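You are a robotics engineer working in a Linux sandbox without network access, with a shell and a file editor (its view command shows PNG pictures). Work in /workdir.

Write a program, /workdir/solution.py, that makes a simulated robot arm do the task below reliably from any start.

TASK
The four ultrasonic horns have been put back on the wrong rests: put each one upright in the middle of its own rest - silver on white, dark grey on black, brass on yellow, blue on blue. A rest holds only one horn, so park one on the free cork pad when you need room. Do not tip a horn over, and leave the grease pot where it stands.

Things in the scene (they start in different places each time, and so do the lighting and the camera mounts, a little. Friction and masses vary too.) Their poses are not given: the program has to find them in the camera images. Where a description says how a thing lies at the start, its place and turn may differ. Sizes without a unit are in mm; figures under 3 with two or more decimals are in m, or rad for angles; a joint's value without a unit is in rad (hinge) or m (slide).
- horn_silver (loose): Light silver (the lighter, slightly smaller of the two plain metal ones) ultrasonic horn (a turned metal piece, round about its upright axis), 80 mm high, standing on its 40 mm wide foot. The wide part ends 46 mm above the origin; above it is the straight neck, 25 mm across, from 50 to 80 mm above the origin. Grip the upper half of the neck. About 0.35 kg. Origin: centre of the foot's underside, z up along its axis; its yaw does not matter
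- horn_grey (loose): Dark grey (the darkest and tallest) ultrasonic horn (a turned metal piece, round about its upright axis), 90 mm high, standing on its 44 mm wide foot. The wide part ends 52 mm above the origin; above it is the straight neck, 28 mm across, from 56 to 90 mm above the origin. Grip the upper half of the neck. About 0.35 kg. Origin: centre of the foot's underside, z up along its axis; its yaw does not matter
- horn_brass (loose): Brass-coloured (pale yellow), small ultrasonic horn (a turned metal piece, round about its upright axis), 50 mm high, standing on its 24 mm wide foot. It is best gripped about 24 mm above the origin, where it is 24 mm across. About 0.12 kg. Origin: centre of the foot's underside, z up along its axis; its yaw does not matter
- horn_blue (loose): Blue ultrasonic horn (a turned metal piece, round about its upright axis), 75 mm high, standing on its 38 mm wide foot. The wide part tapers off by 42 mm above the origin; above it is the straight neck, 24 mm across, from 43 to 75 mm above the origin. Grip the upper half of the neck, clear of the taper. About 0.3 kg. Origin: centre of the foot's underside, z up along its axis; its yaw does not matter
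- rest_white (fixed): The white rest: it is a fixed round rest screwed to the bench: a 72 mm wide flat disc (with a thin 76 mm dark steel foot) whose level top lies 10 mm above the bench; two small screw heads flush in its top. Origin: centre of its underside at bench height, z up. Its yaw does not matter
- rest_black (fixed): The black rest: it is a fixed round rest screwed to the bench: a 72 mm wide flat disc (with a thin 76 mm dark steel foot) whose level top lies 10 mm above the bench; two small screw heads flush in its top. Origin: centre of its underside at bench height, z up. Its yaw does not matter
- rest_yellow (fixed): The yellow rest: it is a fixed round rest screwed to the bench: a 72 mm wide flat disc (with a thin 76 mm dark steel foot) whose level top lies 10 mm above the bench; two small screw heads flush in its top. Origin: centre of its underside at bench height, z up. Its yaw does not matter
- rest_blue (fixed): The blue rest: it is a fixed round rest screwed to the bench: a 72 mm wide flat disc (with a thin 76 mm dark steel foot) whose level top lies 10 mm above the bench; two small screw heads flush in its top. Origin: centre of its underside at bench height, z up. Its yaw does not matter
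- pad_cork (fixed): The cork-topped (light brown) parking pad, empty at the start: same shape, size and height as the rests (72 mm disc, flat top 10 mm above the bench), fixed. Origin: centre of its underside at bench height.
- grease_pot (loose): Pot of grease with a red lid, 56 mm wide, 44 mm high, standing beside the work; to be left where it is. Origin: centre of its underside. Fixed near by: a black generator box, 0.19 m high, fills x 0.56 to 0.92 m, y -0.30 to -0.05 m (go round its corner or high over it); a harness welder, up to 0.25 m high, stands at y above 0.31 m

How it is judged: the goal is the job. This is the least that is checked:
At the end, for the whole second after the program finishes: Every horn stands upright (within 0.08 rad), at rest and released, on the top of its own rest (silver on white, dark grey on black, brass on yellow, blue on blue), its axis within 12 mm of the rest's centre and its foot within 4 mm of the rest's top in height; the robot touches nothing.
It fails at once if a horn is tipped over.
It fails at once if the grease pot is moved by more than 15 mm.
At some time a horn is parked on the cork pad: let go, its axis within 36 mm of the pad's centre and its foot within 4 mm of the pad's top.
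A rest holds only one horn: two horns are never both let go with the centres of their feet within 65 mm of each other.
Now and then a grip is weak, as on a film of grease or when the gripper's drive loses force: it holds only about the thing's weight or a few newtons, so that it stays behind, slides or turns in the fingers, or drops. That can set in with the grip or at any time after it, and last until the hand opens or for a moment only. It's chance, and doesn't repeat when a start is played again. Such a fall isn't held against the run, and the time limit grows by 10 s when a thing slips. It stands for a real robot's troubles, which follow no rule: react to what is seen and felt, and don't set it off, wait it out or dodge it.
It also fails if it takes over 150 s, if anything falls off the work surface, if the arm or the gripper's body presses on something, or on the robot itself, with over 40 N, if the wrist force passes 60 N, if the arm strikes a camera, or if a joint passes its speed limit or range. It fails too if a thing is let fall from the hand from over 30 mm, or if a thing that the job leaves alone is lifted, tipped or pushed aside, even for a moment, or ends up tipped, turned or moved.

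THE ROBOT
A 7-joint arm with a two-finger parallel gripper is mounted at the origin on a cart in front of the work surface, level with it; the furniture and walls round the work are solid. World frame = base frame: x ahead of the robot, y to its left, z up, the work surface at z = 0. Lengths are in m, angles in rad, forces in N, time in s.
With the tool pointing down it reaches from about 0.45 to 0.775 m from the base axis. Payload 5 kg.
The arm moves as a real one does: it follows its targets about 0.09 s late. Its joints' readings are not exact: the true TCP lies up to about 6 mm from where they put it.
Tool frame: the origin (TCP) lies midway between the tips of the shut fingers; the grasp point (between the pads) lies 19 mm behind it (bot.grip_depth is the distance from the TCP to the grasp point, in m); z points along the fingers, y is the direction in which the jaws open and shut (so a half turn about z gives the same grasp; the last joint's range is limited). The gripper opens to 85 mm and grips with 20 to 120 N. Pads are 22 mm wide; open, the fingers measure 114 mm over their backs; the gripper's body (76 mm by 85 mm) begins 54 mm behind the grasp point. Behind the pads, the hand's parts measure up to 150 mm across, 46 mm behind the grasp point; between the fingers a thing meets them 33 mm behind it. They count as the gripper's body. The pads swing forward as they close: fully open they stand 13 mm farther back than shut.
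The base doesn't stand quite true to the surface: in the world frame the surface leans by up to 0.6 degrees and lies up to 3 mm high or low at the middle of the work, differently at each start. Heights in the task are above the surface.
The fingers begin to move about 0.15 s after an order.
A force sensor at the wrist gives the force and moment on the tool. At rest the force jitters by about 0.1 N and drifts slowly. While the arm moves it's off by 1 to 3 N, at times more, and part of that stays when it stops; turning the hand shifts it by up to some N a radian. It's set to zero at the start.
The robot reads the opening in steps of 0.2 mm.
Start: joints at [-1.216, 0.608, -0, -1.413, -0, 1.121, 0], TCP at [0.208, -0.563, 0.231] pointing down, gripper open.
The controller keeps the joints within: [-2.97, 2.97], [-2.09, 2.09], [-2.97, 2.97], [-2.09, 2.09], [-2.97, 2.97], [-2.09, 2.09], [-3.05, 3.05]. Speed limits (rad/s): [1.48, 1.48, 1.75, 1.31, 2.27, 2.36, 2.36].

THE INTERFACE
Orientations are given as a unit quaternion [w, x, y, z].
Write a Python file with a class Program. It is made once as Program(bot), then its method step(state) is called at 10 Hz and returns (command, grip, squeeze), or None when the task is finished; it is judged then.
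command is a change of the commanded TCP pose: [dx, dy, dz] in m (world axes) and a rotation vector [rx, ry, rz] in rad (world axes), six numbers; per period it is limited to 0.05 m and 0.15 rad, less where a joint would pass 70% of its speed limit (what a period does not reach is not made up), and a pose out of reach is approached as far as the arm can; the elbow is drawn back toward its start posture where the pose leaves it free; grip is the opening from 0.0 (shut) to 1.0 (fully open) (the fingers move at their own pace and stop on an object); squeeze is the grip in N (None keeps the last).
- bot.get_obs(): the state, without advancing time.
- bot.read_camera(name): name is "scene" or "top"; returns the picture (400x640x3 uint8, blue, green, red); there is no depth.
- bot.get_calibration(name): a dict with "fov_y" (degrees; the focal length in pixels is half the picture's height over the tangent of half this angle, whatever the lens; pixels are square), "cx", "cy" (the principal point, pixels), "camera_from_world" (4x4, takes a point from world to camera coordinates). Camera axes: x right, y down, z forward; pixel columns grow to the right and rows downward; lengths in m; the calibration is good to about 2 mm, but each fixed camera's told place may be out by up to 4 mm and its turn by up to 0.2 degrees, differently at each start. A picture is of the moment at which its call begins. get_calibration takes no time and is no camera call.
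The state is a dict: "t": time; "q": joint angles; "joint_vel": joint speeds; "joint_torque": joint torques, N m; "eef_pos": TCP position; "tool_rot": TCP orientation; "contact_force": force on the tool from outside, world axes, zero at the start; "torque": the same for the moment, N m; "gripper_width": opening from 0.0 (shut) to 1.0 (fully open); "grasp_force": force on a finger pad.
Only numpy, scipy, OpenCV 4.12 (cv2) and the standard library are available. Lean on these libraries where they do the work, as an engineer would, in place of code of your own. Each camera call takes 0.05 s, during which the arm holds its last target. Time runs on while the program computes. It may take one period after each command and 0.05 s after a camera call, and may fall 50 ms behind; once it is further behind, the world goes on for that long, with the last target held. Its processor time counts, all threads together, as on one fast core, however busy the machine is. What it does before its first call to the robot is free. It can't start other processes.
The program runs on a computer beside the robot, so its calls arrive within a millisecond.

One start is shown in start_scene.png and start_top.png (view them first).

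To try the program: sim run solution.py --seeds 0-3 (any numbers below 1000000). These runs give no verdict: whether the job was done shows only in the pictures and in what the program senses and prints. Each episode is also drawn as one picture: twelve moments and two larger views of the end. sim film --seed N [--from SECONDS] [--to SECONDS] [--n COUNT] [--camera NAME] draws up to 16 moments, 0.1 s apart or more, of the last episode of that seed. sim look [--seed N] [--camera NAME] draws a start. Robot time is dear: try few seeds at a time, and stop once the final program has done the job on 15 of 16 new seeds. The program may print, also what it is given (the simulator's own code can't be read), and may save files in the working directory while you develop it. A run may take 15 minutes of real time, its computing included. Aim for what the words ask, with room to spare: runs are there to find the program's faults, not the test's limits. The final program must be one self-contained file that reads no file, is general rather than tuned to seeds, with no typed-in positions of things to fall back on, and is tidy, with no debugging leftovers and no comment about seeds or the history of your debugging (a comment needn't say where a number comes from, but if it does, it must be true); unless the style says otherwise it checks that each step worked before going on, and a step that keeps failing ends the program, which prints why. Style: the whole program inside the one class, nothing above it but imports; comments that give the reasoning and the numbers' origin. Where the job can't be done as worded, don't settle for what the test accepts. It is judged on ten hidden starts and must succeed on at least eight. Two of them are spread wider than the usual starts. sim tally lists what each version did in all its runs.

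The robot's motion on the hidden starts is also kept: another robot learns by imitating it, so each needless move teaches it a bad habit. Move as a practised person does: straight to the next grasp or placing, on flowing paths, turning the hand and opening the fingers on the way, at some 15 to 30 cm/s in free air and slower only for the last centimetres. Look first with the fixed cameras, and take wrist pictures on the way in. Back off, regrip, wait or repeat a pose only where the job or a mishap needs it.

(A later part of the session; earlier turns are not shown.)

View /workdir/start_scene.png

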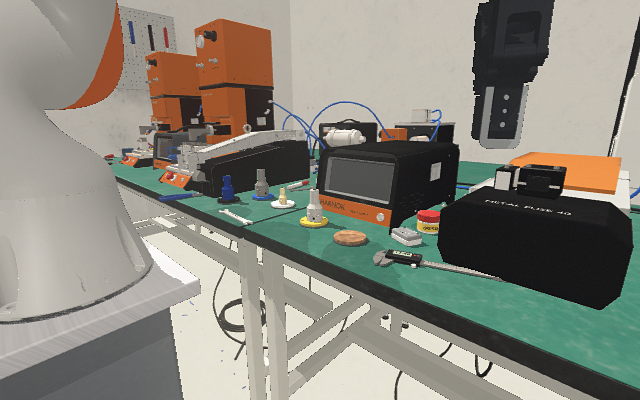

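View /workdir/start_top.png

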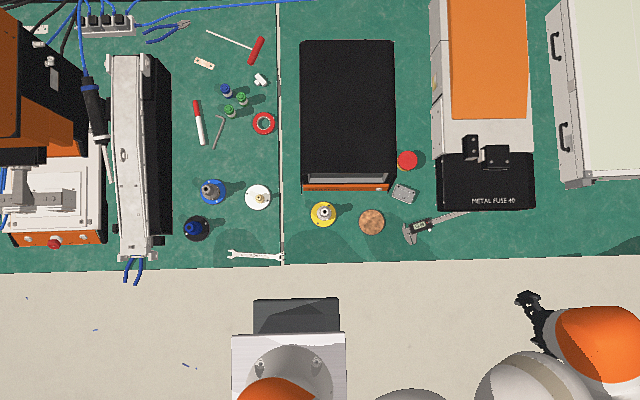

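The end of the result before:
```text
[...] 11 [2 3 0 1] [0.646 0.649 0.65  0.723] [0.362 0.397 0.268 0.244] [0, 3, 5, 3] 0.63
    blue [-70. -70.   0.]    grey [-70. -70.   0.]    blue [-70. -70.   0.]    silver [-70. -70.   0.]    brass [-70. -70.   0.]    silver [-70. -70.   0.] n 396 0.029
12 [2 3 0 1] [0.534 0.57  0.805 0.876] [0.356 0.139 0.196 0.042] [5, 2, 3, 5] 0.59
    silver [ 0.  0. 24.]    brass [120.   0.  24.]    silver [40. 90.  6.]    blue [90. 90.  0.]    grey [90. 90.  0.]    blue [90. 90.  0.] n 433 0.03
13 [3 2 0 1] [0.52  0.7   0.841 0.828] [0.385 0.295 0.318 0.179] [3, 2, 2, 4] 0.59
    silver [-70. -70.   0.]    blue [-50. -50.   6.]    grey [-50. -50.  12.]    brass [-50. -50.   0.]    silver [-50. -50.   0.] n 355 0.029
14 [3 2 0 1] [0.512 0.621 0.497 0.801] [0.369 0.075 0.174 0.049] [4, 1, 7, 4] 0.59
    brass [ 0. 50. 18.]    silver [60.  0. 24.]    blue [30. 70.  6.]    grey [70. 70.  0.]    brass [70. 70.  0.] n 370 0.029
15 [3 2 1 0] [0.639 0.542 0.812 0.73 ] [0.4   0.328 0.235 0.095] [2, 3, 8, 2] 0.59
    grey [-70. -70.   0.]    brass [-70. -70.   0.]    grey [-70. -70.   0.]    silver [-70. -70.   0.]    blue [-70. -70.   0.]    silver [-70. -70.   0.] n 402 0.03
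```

```bash
cd /workdir; cat > t1.py <<'E'
_B2=Program
class Program(_B2):
    def step(s,st):
        o=getattr(s,'opening',1)
        r=super().step(st)
        if s.opening!=o or (s.opening==0 and len(s.L)>9 and s.L[-8]['open']==0 and s.L[-9]['open']>0):
            s.P.append((st['t'],'scene',s.bot.read_camera('scene'),st));s.P.append((st['t'],'top',s.bot.read_camera('top'),st))
        return r
E
cat solution.py devtail.py t1.py > dev.py; time sim run dev.py --seeds 0; ls pics logs
cat > show.py <<'E'
import pickle,sys,numpy as np
np.set_printoptions(precision=1,suppress=True,linewidth=220,floatmode='fixed',sign=' ')
d=pickle.load(open('logs/r%03d.pkl'%int(sys.argv[1]),'rb'));a,b=float(sys.argv[2]),float(sys.argv[3])
k=int(sys.argv[4]) if len(sys.argv)>4 else 1
L=d['L']
for i in range(1,len(L),k):
    l=L[i]
    if a<=l['t']<=b: print(f"{l['t']:.2f}",l['eef_pos']*1e3,'err',(l['eef_pos']-L[i-1]['tcp'])*1e3,'v%.0f'%(np.linalg.norm(l['eef_pos']-L[i-1]['eef_pos'])*1e4),'F',l['contact_force'],'w%.1f/%.0f g%.0f'%(l['gripper_width']*85,l['open']*1e3,l['grasp_force']),' '.join('%.2f'%q for q in l['q']))
E
python3 show.py 0 0 15
```

```text
seed 0: stopped at 12.98 s: the force at the wrist passed 60 N (12.98 s, 0.36 s of it while the program computed)
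  peaks (forces smoothed over 0.04 s; joint_speed as a share of its limit): {'wrist_N': 61.42, 'joint_speed': 0.56}
  printed:
    logs/r000.pkl
seed 0 drawn, picture: /workdir/pics/film_17_0.png
1 run
logs:
r000.pkl

pics:
a.png
b.png
film_17_0.png
look_1.png
ms0.png
ms1.png
mt0.png
mt1.png
0.61 [ 209.0 -561.5  231.1] err [-1.2 -2.3  0.5] v12 F [-0.3 -0.4  0.2] w85.1/57 g0 -1.21 0.61 0.00 -1.42 -0.00 1.12 0.00
0.71 [ 211.6 -556.3  229.9] err [-3.7 -7.3  1.5] v60 F [-1.4 -1.2  0.3] w79.6/57 g0 -1.21 0.60 0.00 -1.43 -0.00 1.11 0.01
0.81 [ 217.5 -544.5  227.4] err [ -6.3 -12.6   2.6] v134 F [-1.3 -1.4  0.1] w65.9/57 g0 -1.19 0.58 0.00 -1.47 -0.00 1.09 0.03
0.91 [ 226.7 -526.4  223.6] err [ -8.2 -16.8   3.5] v206 F [-0.6 -1.3 -0.5] w57.1/57 g0 -1.17 0.56 0.01 -1.52 -0.00 1.07 0.06
1.01 [ 237.8 -504.5  219.0] err [ -8.4 -17.4   3.6] v249 F [ 0.4  0.2 -0.5] w56.9/57 g0 -1.14 0.53 0.01 -1.57 -0.01 1.04 0.09
1.11 [ 249.0 -482.0  214.3] err [ -8.4 -17.4   3.7] v256 F [ 0.2  0.4 -0.5] w56.9/57 g0 -1.10 0.51 0.01 -1.63 -0.01 1.01 0.13
1.21 [ 260.3 -459.5  209.5] err [ -8.4 -17.4   3.7] v256 F [ 0.6  0.7 -0.4] w56.9/57 g0 -1.07 0.49 0.02 -1.68 -0.01 0.98 0.17
1.31 [ 271.5 -437.0  204.8] err [ -8.4 -17.4   3.7] v256 F [-1.3  0.5 -0.4] w56.9/57 g0 -1.03 0.46 0.02 -1.72 -0.01 0.95 0.21
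1.41 [ 282.8 -414.5  200.0] err [ -8.3 -17.4   3.7] v256 F [-0.0  0.9 -0.5] w56.9/57 g0 -1.00 0.45 0.03 -1.77 -0.02 0.93 0.26
1.51 [ 294.0 -391.9  195.3] err [ -8.3 -17.4   3.7] v256 F [ 0.7  0.3 -0.5] w56.9/57 g0 -0.96 0.43 0.04 -1.81 -0.02 0.91 0.31
1.61 [ 305.3 -369.4  190.5] err [ -8.3 -17.4   3.7] v256 F [ 0.1  1.0  0.4] w56.9/57 g0 -0.91 0.42 0.04 -1.84 -0.02 0.88 0.36
1.71 [ 316.6 -346.9  185.7] err [ -8.3 -17.4   3.7] v256 F [ 0.5  0.3 -0.2] w56.9/57 g0 -0.87 0.41 0.05 -1.87 -0.03 0.86 0.41
1.81 [ 327.8 -324.4  181.0] err [ -8.4 -17.4   3.7] v256 F [-0.2  0.5 -0.6] w56.9/57 g0 -0.83 0.40 0.06 -1.90 -0.03 0.84 0.46
1.91 [ 339.0 -301.8  176.2] err [ -8.4 -17.4   3.7] v256 F [ 0.3 -0.4 -0.1] w56.9/57 g0 -0.78 0.39 0.07 -1.93 -0.03 0.82 0.52
2.01 [ 350.3 -279.3  171.5] err [ -8.4 -17.4   3.7] v256 F [ 0.3 -0.4  0.1] w56.9/57 g0 -0.73 0.39 0.07 -1.95 -0.04 0.80 0.58
2.11 [ 361.5 -256.8  166.7] err [ -8.4 -17.4   3.7] v256 F [-0.1  0.3  0.0] w56.9/57 g0 -0.68 0.39 0.08 -1.96 -0.04 0.79 0.64
2.21 [ 372.8 -234.3  162.0] err [ -8.4 -17.4   3.7] v256 F [-1.7  0.0  0.1] w56.9/57 g0 -0.63 0.40 0.09 -1.98 -0.05 0.77 0.70
2.31 [ 384.0 -211.8  157.2] err [ -8.4 -17.5   3.7] v256 F [ 0.0  0.6  0.8] w56.9/57 g0 -0.58 0.40 0.09 -1.98 -0.05 0.76 0.76
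2.41 [ 395.3 -189.3  152.5] err [ -8.4 -17.5   3.7] v256 F [ 0.5 -0.1 -0.5] w56.9/57 g0 -0.53 0.41 0.10 -1.99 -0.06 0.75 0.82
2.51 [ 406.5 -166.8  147.7] err [ -8.4 -17.5   3.7] v256 F [-0.9 -0.7 -0.7] w56.9/57 g0 -0.48 0.42 0.10 -1.99 -0.06 0.74 0.89
2.61 [ 417.7 -144.3  142.9] err [ -8.4 -17.5   3.7] v256 F [-0.0 -0.4 -0.3] w56.9/57 g0 -0.42 0.44 0.11 -1.98 -0.07 0.73 0.95
2.71 [ 429.0 -121.8  138.0] err [ -8.4 -17.5   3.8] v256 F [-0.2  0.5 -0.7] w56.9/57 g0 -0.37 0.45 0.11 -1.97 -0.07 0.72 1.01
2.81 [440.2 -99.3 133.0] err [ -8.4 -17.5   4.0] v256 F [ 0.1 -0.0 -0.4] w56.9/57 g0 -0.31 0.47 0.11 -1.96 -0.08 0.72 1.07
2.91 [451.4 -76.9 127.8] err [ -8.4 -17.4   4.2] v256 F [ 0.5 -0.7 -0.2] w56.9/57 g0 -0.26 0.49 0.11 -1.94 -0.08 0.71 1.12
3.01 [462.6 -54.6 122.2] err [ -8.3 -17.3   4.7] v256 F [-1.2 -1.1  0.3] w56.9/57 g0 -0.21 0.52 0.11 -1.92 -0.08 0.71 1.17
3.11 [472.9 -33.8 115.9] err [ -6.7 -13.8   5.2] v240 F [ 1.0  1.6 -0.1] w56.9/57 g0 -0.16 0.54 0.11 -1.90 -0.09 0.70 1.22
3.21 [480.4 -18.5 108.6] err [-3.7 -7.7  6.5] v185 F [ 0.2  0.8 -0.0] w56.9/57 g0 -0.12 0.57 0.10 -1.88 -0.09 0.70 1.25
3.31 [484.4 -10.5  98.7] err [-1.3 -3.0  9.8] v134 F [ 0.9  0.3  0.2] w56.9/57 g0 -0.10 0.59 0.10 -1.87 -0.09 0.68 1.27
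3.41 [485.7  -7.6  87.1] err [-0.3 -0.5  7.4] v120 F [-0.7  0.3 -0.5] w56.9/57 g0 -0.09 0.62 0.09 -1.87 -0.09 0.66 1.28
3.51 [485.9  -7.1  78.0] err [-0.1 -0.1  6.1] v91 F [ 0.3  0.5 -0.8] w56.9/57 g0 -0.08 0.63 0.09 -1.87 -0.09 0.64 1.28
3.61 [485.9  -7.0  71.3] err [-0.1  0.0  3.3] v67 F [-0.4  0.1 -1.5] w56.9/0 g0 -0.08 0.65 0.08 -1.87 -0.09 0.63 1.28
3.81 [486.0  -7.0  68.0] err [-0.0  0.0 -0.0] v33 F [-0.3  0.0 -0.6] w56.9/0 g0 -0.08 0.65 0.08 -1.87 -0.08 0.62 1.28
3.91 [486.0  -7.0  68.0] err [-0.0  0.0 -0.0] v0 F [-0.0  0.3 -0.5] w51.2/0 g0 -0.08 0.65 0.08 -1.87 -0.08 0.62 1.27
4.01 [486.0  -7.0  68.0] err [-0.0  0.0 -0.0] v0 F [-0.0  0.3 -0.3] w36.3/0 g0 -0.07 0.65 0.08 -1.87 -0.08 0.62 1.27
4.11 [486.1  -7.0  68.0] err [ 0.1  0.0  0.0] v1 F [  0.3   0.7  10.2] w22.9/0 g29 -0.07 0.65 0.07 -1.87 -0.08 0.62 1.27
4.21 [486.1  -7.0  68.1] err [ 0.1  0.0  0.1] v1 F [-0.7  0.3  5.9] w22.9/0 g29 -0.07 0.65 0.07 -1.87 -0.08 0.62 1.27
4.31 [486.1  -7.0  68.1] err [ 0.1  0.0  0.1] v0 F [-0.5  0.5  5.7] w22.9/0 g29 -0.07 0.65 0.07 -1.87 -0.07 0.62 1.27
4.41 [486.1  -7.0  68.1] err [ 0.1  0.0  0.1] v0 F [-0.3  0.7  6.1] w22.9/0 g29 -0.07 0.65 0.07 -1.87 -0.07 0.62 1.27
4.61 [486.1  -7.0  68.1] err [ 0.1  0.0  0.1] v0 F [-0.8  0.6  5.9] w22.9/0 g29 -0.07 0.65 0.07 -1.87 -0.07 0.62 1.27
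4.71 [485.9  -7.0  69.1] err [-0.1  0.0 -2.5] v10 F [-0.3 -0.1 -3.6] w22.6/0 g30 -0.07 0.65 0.07 -1.87 -0.07 0.62 1.26
4.81 [485.8  -7.0  74.6] err [-0.3 -0.0 -7.7] v55 F [-0.5 -0.4 -4.6] w22.6/0 g30 -0.06 0.64 0.06 -1.87 -0.07 0.63 1.26
4.91 [486.2  -6.6  85.1] err [-0.8 -0.7 -9.3] v105 F [ 0.4 -0.3 -3.7] w22.6/0 g30 -0.06 0.62 0.06 -1.87 -0.06 0.65 1.26
5.01 [488.2  -4.8  94.8] err [-2.6 -3.0 -4.6] v101 F [-0.1 -0.8 -2.3] w22.6/0 g30 -0.06 0.60 0.06 -1.86 -0.06 0.68 1.26
5.11 [ 493.4    0.8   99.5] err [-6.4 -7.1 -1.9] v89 F [-1.8 -1.2 -3.1] w22.6/0 g30 -0.05 0.60 0.06 -1.85 -0.06 0.70 1.27
5.21 [ 503.5   11.6  101.3] err [-10.3 -11.3  -0.7] v149 F [-0.9 -1.8 -3.6] w22.6/0 g30 -0.02 0.62 0.06 -1.81 -0.05 0.71 1.29
5.31 [ 518.0   27.0  101.9] err [-12.5 -13.8  -0.1] v212 F [-0.0 -1.4 -4.2] w22.6/0 g30 0.01 0.64 0.06 -1.77 -0.05 0.74 1.32
5.41 [ 534.5   44.8  101.9] err [-12.7 -14.0  -0.1] v242 F [-0.7  0.7 -3.9] w22.6/0 g30 0.04 0.67 0.06 -1.71 -0.05 0.77 1.35
5.51 [ 551.1   62.8  101.9] err [-12.7 -14.0  -0.1] v245 F [-0.5 -0.8 -2.9] w22.6/0 g30 0.07 0.70 0.06 -1.65 -0.05 0.79 1.37
5.61 [ 566.8   79.8  101.8] err [-10.7 -11.7   0.2] v232 F [ 0.4  1.0 -2.9] w22.6/0 g30 0.10 0.73 0.06 -1.59 -0.05 0.82 1.40
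5.71 [ 579.2   93.3  101.0] err [-7.2 -7.7  1.0] v183 F [ 1.2  0.2 -2.5] w22.6/0 g30 0.12 0.75 0.05 -1.54 -0.05 0.84 1.42
5.81 [ 586.8  101.6   98.7] err [-3.3 -3.4  3.1] v115 F [ 1.0  1.5 -2.7] w22.6/0 g30 0.14 0.77 0.05 -1.51 -0.05 0.86 1.43
5.91 [ 590.0  105.0   93.9] err [-0.9 -0.8  4.3] v67 F [ 0.5  0.4 -2.8] w22.6/0 g30 0.14 0.79 0.05 -1.50 -0.05 0.85 1.43
6.01 [ 590.7  105.8   88.4] err [-0.3 -0.1  3.6] v56 F [-0.0  0.8 -3.3] w22.6/0 g30 0.15 0.80 0.05 -1.50 -0.04 0.85 1.43
6.11 [ 590.8  106.0   83.6] err [-0.1 -0.0  3.5] v48 F [-0.1  0.3 -3.1] w22.6/0 g30 0.15 0.81 0.04 -1.50 -0.04 0.84 1.43
6.21 [ 590.9  106.0   79.1] err [-0.1 -0.0  3.1] v45 F [-0.2 -0.3 -3.3] w22.6/0 g30 0.15 0.81 0.04 -1.50 -0.04 0.83 1.43
6.31 [ 590.8  106.0   75.7] err [-0.2 -0.0  1.2] v34 F [-0.6  0.1 -3.8] w22.6/0 g30 0.15 0.82 0.04 -1.50 -0.04 0.82 1.43
6.41 [ 590.9  106.0   74.0] err [-0.1 -0.0  1.0] v17 F [-0.0  0.2 -3.1] w22.6/0 g30 0.15 0.82 0.04 -1.50 -0.04 0.82 1.43
6.51 [ 590.9  106.0   72.5] err [-0.1 -0.0  1.0] v15 F [-0.7 -0.1 -3.0] w22.6/0 g30 0.15 0.82 0.04 -1.50 -0.04 0.82 1.43
6.61 [ 590.9  106.0   71.0] err [-0.1 -0.0  1.0] v15 F [-0.2  0.3 -3.4] w22.6/0 g30 0.15 0.83 0.04 -1.50 -0.04 0.82 1.42
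6.71 [ 590.9  106.0   69.5] err [-0.1 -0.0  1.0] v15 F [-1.2 -0.6  7.2] w22.6/57 g31 0.15 0.83 0.04 -1.50 -0.04 0.81 1.42
6.91 [ 591.3  106.0   69.3] err [ 0.3  0.0  0.8] v5 F [-5.5 -0.8 26.0] w22.6/57 g33 0.16 0.83 0.03 -1.50 -0.03 0.81 1.42
7.01 [ 591.2  106.0   68.9] err [ 0.2  0.0  0.4] v4 F [-0.3  0.1 -0.2] w28.6/57 g0 0.16 0.83 0.03 -1.50 -0.03 0.81 1.42
7.11 [ 591.0  106.0   68.5] err [ 0.0  0.0  0.0] v4 F [-0.5  0.4 -0.3] w43.5/57 g0 0.16 0.83 0.03 -1.50 -0.03 0.81 1.42
7.21 [ 591.0  106.0   68.5] err [ 0.0  0.0  0.0] v0 F [-0.5  0.2 -0.1] w56.5/57 g0 0.16 0.83 0.03 -1.50 -0.03 0.81 1.42
7.31 [ 591.0  106.0   68.5] err [-0.0  0.0  0.0] v0 F [-0.1  0.3 -0.3] w56.9/56 g0 0.16 0.83 0.03 -1.50 -0.03 0.81 1.42
7.51 [ 590.9  106.0   69.7] err [-0.1 -0.0 -2.6] v12 F [-0.3  0.7 -0.8] w56.9/56 g0 0.16 0.83 0.03 -1.50 -0.03 0.81 1.42
7.61 [ 590.8  106.0   75.5] err [-0.2 -0.1 -8.2] v59 F [-0.3  0.2 -1.7] w56.1/56 g0 0.16 0.82 0.03 -1.50 -0.03 0.82 1.42
7.71 [ 591.1  106.3   87.4] err [ -0.4  -0.6 -11.0] v118 F [-0.4  0.6 -0.9] w55.9/56 g0 0.16 0.80 0.03 -1.50 -0.03 0.85 1.42
7.81 [ 592.2  107.9   99.4] err [-1.1 -2.6 -6.0] v122 F [ 0.2 -0.2  0.6] w55.9/56 g0 0.16 0.78 0.03 -1.49 -0.02 0.87 1.42
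7.91 [ 595.1  113.4  105.7] err [-3.6 -7.7 -2.4] v89 F [-0.5 -0.2  0.9] w55.9/56 g0 0.17 0.78 0.03 -1.47 -0.02 0.89 1.43
8.01 [ 601.4  125.5  108.2] err [ -6.3 -13.2  -0.7] v139 F [-0.9 -1.5  0.1] w55.9/56 g0 0.19 0.79 0.02 -1.44 -0.02 0.91 1.44
8.11 [ 610.9  144.1  108.9] err [ -8.2 -17.1  -0.1] v209 F [-0.4 -1.0  0.6] w55.9/56 g0 0.22 0.82 0.02 -1.39 -0.02 0.93 1.47
8.21 [ 622.0  166.1  109.0] err [ -8.3 -17.1   0.1] v246 F [-1.3  0.7  0.6] w55.9/56 g0 0.25 0.85 0.02 -1.33 -0.02 0.96 1.50
8.31 [ 632.1  186.4  108.7] err [ -6.4 -12.9   0.7] v228 F [-0.1  0.6  0.1] w55.9/56 g0 0.27 0.88 0.02 -1.27 -0.02 0.99 1.52
8.41 [ 639.3  200.9  107.0] err [-3.7 -7.3  2.5] v163 F [ 0.2  1.0  0.5] w55.9/56 g0 0.29 0.91 0.02 -1.22 -0.02 1.01 1.54
8.51 [ 643.3  208.6  102.0] err [-1.3 -2.7  6.6] v100 F [ 0.2  2.0  0.6] w55.9/56 g0 0.30 0.93 0.02 -1.20 -0.02 1.02 1.55
8.61 [ 644.8  211.4   91.8] err [-0.2 -0.6 10.5] v107 F [ 0.0 -0.3  0.1] w55.9/56 g0 0.31 0.95 0.02 -1.19 -0.02 1.00 1.55
8.71 [ 644.9  211.9   79.6] err [-0.1 -0.1  7.1] v122 F [-0.0 -0.4 -0.3] w55.9/56 g0 0.31 0.96 0.02 -1.19 -0.02 0.99 1.55
8.81 [ 644.9  212.0   70.8] err [-0.1 -0.0  6.0] v88 F [ 0.0  0.2 -0.5] w55.9/56 g0 0.31 0.98 0.02 -1.19 -0.02 0.97 1.55
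8.91 [ 644.9  212.0   64.2] err [-0.1 -0.0  3.2] v66 F [-0.2 -0.4 -0.4] w55.9/0 g0 0.31 0.99 0.02 -1.19 -0.02 0.96 1.55
9.11 [ 645.0  212.0   61.0] err [-0.0 -0.0 -0.0] v32 F [-0.6 -0.3 -0.0] w55.9/0 g0 0.31 0.99 0.02 -1.19 -0.02 0.96 1.55
9.21 [ 645.0  212.0   61.0] err [-0.0 -0.0 -0.0] v0 F [-0.6 -0.3 -0.2] w50.2/0 g0 0.31 0.99 0.02 -1.19 -0.02 0.96 1.55
9.31 [ 645.0  212.0   61.0] err [-0.0  0.0 -0.0] v0 F [-0.4 -0.4  0.0] w35.3/0 g0 0.31 0.99 0.02 -1.19 -0.02 0.96 1.55
9.41 [ 645.1  212.0   61.1] err [ 0.1  0.0  0.1] v1 F [-0.6 -0.1  2.5] w23.1/0 g29 0.31 0.99 0.01 -1.19 -0.02 0.96 1.55
9.51 [ 645.1  212.0   61.1] err [ 0.1  0.0  0.1] v0 F [-0.7 -0.2  2.1] w23.1/0 g30 0.31 0.99 0.01 -1.19 -0.01 0.96 1.55
9.61 [ 645.1  212.0   61.1] err [ 0.1  0.0  0.1] v0 F [-0.7 -0.4  2.2] w23.1/0 g30 0.31 0.99 0.01 -1.19 -0.01 0.96 1.55
9.71 [ 645.1  212.0   61.1] err [ 0.1  0.0  0.1] v0 F [-0.7 -0.2  2.1] w23.1/0 g30 0.31 0.99 0.01 -1.19 -0.01 0.96 1.55
9.91 [ 645.1  212.0   61.1] err [ 0.1  0.0  0.1] v0 F [-0.9 -0.5  2.2] w23.1/0 g30 0.31 0.99 0.01 -1.19 -0.01 0.96 1.55
10.01 [ 644.8  212.0   62.0] err [-0.2 -0.0 -2.7] v10 F [-0.8  0.0 -4.1] w23.1/0 g30 0.31 0.99 0.01 -1.19 -0.01 0.96 1.55
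10.11 [ 644.7  211.8   67.6] err [-0.3  0.1 -8.1] v56 F [-0.3  0.1 -4.1] w23.1/0 g30 0.31 0.98 0.01 -1.19 -0.01 0.97 1.55
10.21 [ 645.1  210.8   78.1] err [-0.5  2.1 -8.5] v105 F [-0.8  1.0 -3.4] w23.1/0 g30 0.31 0.97 0.01 -1.19 -0.01 0.99 1.54
10.31 [ 646.0  206.4   87.1] err [-1.1  6.5 -4.4] v101 F [-0.3  0.7 -2.0] w23.1/0 g30 0.30 0.95 0.01 -1.19 -0.01 1.00 1.54
10.41 [ 648.0  195.5   91.6] err [-2.2 12.8 -1.9] v120 F [-1.1  2.1 -2.1] w23.1/0 g30 0.29 0.94 0.01 -1.20 -0.01 1.00 1.52
10.51 [ 651.1  176.8   93.5] err [-2.6 17.9 -1.0] v190 F [-0.0  0.9 -2.3] w23.1/0 g30 0.26 0.94 0.01 -1.21 -0.01 1.00 1.49
10.61 [ 654.0  153.1   94.4] err [-1.4 19.1 -0.5] v239 F [ 0.5 -0.5 -2.9] w23.1/0 g30 0.22 0.93 0.01 -1.22 -0.01 0.99 1.46
10.71 [ 654.9  128.2   94.7] err [ 1.0 19.1 -0.2] v249 F [ 0.6 -0.6 -2.1] w23.1/0 g30 0.19 0.92 0.01 -1.24 -0.01 0.99 1.42
10.81 [ 652.0  103.8   94.8] err [ 4.8 17.6 -0.2] v245 F [ 0.2 -1.2 -2.7] w23.1/0 g30 0.15 0.90 0.01 -1.27 -0.01 0.97 1.39
10.91 [ 643.6   81.7   94.8] err [ 9.9 15.1 -0.2] v236 F [ 2.2 -1.0 -3.2] w23.1/0 g30 0.12 0.88 0.01 -1.31 -0.01 0.95 1.35
11.01 [ 629.3   63.3   94.9] err [13.5 11.6 -0.1] v233 F [ 0.8 -1.0 -2.9] w23.1/0 g30 0.10 0.85 0.01 -1.38 -0.01 0.92 1.33
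11.11 [ 611.3   49.1   94.9] err [14.8  8.8 -0.1] v228 F [ 0.1 -1.3 -3.4] w23.1/0 g30 0.08 0.81 0.01 -1.45 -0.01 0.88 1.31
11.21 [ 591.8   38.2   94.9] err [15.6  7.3 -0.1] v224 F [-0.2  0.7 -3.5] w23.1/0 g30 0.06 0.78 0.01 -1.52 -0.01 0.84 1.29
11.31 [ 571.3   28.9   94.9] err [16.4  6.5 -0.0] v226 F [ 0.1 -0.7 -2.9] w23.1/0 g30 0.05 0.74 0.01 -1.59 -0.01 0.81 1.28
11.41 [ 549.8   20.5   94.8] err [ 17.0   6.0   0.1] v231 F [ 0.7 -1.1 -4.0] w23.1/0 g30 0.03 0.70 0.01 -1.67 -0.01 0.77 1.26
11.51 [ 527.8   12.7   94.4] err [ 17.0   5.4   0.4] v233 F [ 0.2 -0.0 -4.0] w23.1/0 g30 0.02 0.67 0.01 -1.74 -0.01 0.74 1.25
11.61 [ 507.7    6.2   93.5] err [ 12.8   3.9   1.0] v212 F [-1.6 -0.6 -2.7] w23.1/0 g30 0.01 0.64 0.01 -1.80 -0.01 0.70 1.24
11.71 [ 493.7    1.9   91.3] err [ 7.0  2.1  2.7] v148 F [-1.2 -0.5 -2.3] w23.1/0 g30 -0.00 0.62 0.01 -1.85 -0.01 0.68 1.23
11.81 [486.7  -0.2  87.0] err [ 2.2  0.6  4.2] v85 F [-1.2 -0.3 -2.5] w23.1/0 g30 -0.01 0.62 0.01 -1.87 -0.01 0.66 1.23
11.91 [484.5  -0.8  81.7] err [ 0.4  0.1  3.7] v57 F [ 0.1 -0.1 -2.6] w23.1/0 g30 -0.01 0.62 0.01 -1.88 -0.01 0.64 1.22
12.01 [484.0  -1.0  76.9] err [ 0.0  0.0  3.6] v49 F [-0.2 -0.5 -3.4] w23.1/0 g30 -0.01 0.63 0.01 -1.88 -0.01 0.63 1.22
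12.11 [483.9  -1.0  72.2] err [-0.1  0.0  3.2] v46 F [ 0.1  0.1 -2.7] w23.1/0 g30 -0.01 0.64 0.01 -1.88 -0.01 0.62 1.22
12.21 [483.9  -1.0  68.8] err [-0.1  0.0  1.3] v34 F [-0.4 -0.0 -3.1] w23.1/0 g30 -0.01 0.65 0.01 -1.88 -0.01 0.61 1.22
12.31 [483.9  -1.0  67.1] err [-0.1  0.0  1.1] v17 F [-0.4  0.4 -2.7] w23.1/0 g30 -0.01 0.65 0.01 -1.88 -0.01 0.61 1.22
12.41 [483.9  -1.0  65.6] err [-0.1  0.0  1.1] v15 F [-0.7  0.4 -3.1] w23.1/0 g30 -0.01 0.65 0.00 -1.88 -0.01 0.61 1.22
12.51 [483.9  -1.0  64.1] err [-0.1  0.0  1.1] v15 F [ 0.2  0.7 -2.9] w23.1/0 g30 -0.01 0.66 0.00 -1.88 -0.01 0.60 1.22

real	0m30.640s
user	0m0.024s
sys	0m0.012s
```

View /workdir/pics/film_17_0.png

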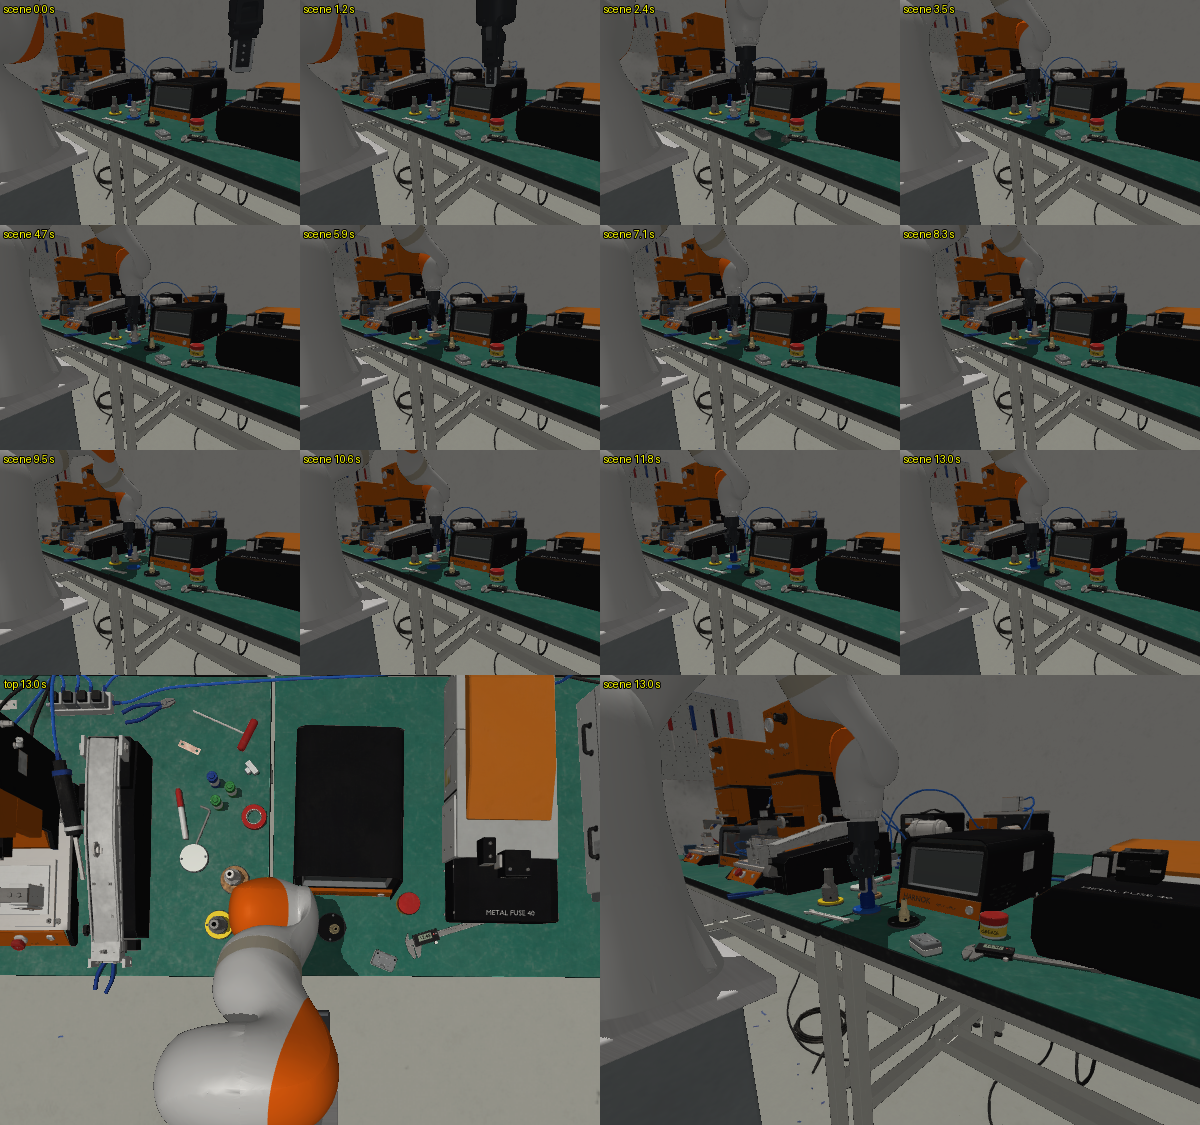

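```bash
cd /workdir; sed -i 's/_pk.dump(dict(L=s.L,ev=s.ev),open(s.fn,.wb.))/s.save()/' devtail.py; cat > t2.py <<'E'
_B2=Program
class Program(_B2):
    SQUEEZE=20.
    def snap(s,tag):
        s.P.append((s.state['t'],tag,s.bot.read_camera('scene'),s.state))
    def job(s):
        tcp, turn = s.measured()
        x, _, z = turn.as_matrix().T
        s.pose = np.r_[tcp - s.PINCH * z, np.arctan2(x[1], x[0]), 0.0]
        s.survey(); s.snap('start')
        name='silver';horn=s.HORNS[name]
        pick,place=s.choose_grip(name,s.horns[name])
        s.opening=horn.width+s.GAP
        for p in s.pace(s.plan(pick,0,.045),slow=(.015,.08)): yield s.command(p)
        yield s.command(s.pose); s.snap('open')
        s.opening=0
        for _ in range(7): yield s.command(s.pose)
        s.snap('shut')
        for _ in range(6): yield s.command(s.pose+[0,0,.005,0,0])
        for _ in range(2): yield s.command(s.pose)
        s.snap('up')
        for _ in range(6): yield s.command(s.pose-[0,0,.0048,0,0])
        F=[]
        for _ in range(16):
            yield s.command(s.pose-[0,0,.0005,0,0]);F.append((round(s.force()[2]),round(s.width()*1e3,1)))
            if s.force()[2]>45:break
        print('press',F)
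        w=s.width();F=[]
        for dw in (-.004,-.002,-.001,-.0005,0,.0005,.001):
            s.opening=w+dw
            for _ in range(3): yield s.command(s.pose)
            F.append((dw,round(s.state['grasp_force'],1),round(s.force()[2],1),round(s.width()*1e3,1)))
        print('loosen',F)
        s.opening=.057
        for _ in range(5): yield s.command(s.pose)
        ys=np.arange(-.25,-.1,.01)
        P=np.array([[[x,y,.035,0,0] for x in (.47,.49)] for y in ys])
        y=ys[s.crowding(P,.0,list(s.horns)).sum(1).argmin()];print('y',y,s.crowding(P,.0,list(s.horns)).sum(1).min())
        for p in s.pace(s.plan(np.array([.49,y,.12,0,0]),.05,.02)): yield s.command(p)
        s.opening=0
        for z in (.12,.075,.035):
            for p in s.pace(np.linspace(s.pose,[.505,y,z,0,0],30)): yield s.command(p)
            for _ in range(3): yield s.command(s.pose)
            f0=s.force()[0]
            while s.force()[0]-f0>-4 and s.pose[0]<.56: yield s.command(s.pose+[.001,0,0,0,0])
            print('pinch z',z,'x',s.state['eef_pos'][0],s.force(),s.state['torque'])
            for p in s.pace(np.linspace(s.pose,[.505,y,z,0,0],30)): yield s.command(p)
E
cat solution.py devtail.py t2.py > dev.py; sim run dev.py --seeds 8,9 || sim run dev.py --seeds 8-9
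```

```text
seed 8: ran (31.23 s, 0.28 s of it while the program computed)
  peaks (forces smoothed over 0.04 s; joint_speed as a share of its limit): {'wrist_N': 54.64, 'joint_speed': 0.44}
  printed:
    logs/r001.pkl
    press [(52, 22.4)]
    loosen [(-0.004, 31.3, np.float64(54.0), 22.4), (-0.002, 31.3, np.float64(54.0), 22.4), (-0.001, 31.3, np.float64(53.9), 22.4), (-0.0005, 31.3, np.float64(54.0), 22.4), (0, 28.8, np.float64(50.3), 22.6), (0.0005, 15.9, np.float64(29.3), 23.1), (0.001, 5.6, np.float64(11.1), 23.5)]
    y -0.22999999999999998 0.0
    pinch z 0.12 x 0.5592314751938198 [0.93806634 0.12546233 0.18372841] [ 0.00231861  0.01398929 -0.00659234]
    pinch z 0.075 x 0.5592313786844332 [0.53237391 0.17618716 0.05265791] [ 0.00629809  0.00059221 -0.02903216]
    pinch z 0.035 x 0.5560472118819353 [-11.29192271   0.87656267   2.69391765] [ 0.04601381  0.77357497 -0.00572538]
seed 9: ran (34.09 s, 0.34 s of it while the program computed)
  peaks (forces smoothed over 0.04 s; joint_speed as a share of its limit): {'wrist_N': 50.65, 'joint_speed': 0.56}
  printed:
    logs/r001.pkl
    press [(-4, 22.2), (-3, 22.2), (4, 22.2), (14, 22.2), (24, 22.2), (33, 22.2), (43, 22.2), (49, 22.2)]
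    loosen [(-0.004, 25.9, np.float64(48.6), 22.2), (-0.002, 25.9, np.float64(48.4), 22.2), (-0.001, 25.9, np.float64(48.5), 22.2), (-0.0005, 25.9, np.float64(48.5), 22.2), (0, 25.4, np.float64(48.5), 22.4), (0.0005, 13.6, np.float64(26.7), 22.9), (0.001, 4.3, np.float64(8.8), 23.3)]
    y -0.16999999999999993 0.0
    pinch z 0.12 x 0.559229219348917 [-0.47196748  0.35785986 -0.66594397] [ 0.00140505 -0.01477618 -0.00558992]
    pinch z 0.075 x 0.5592265967432659 [-0.27673092  0.43199    -0.17515965] [ 0.00310239 -0.02650367  0.01391482]
    pinch z 0.035 x 0.5576584431575464 [-17.52660173   1.75008184   4.18054203] [ 0.0485514   1.14429882 -0.00236827]
seed 8 drawn, picture: /workdir/pics/film_19_8.png
seed 9 drawn, picture: /workdir/pics/film_19_9.png
2 run
```

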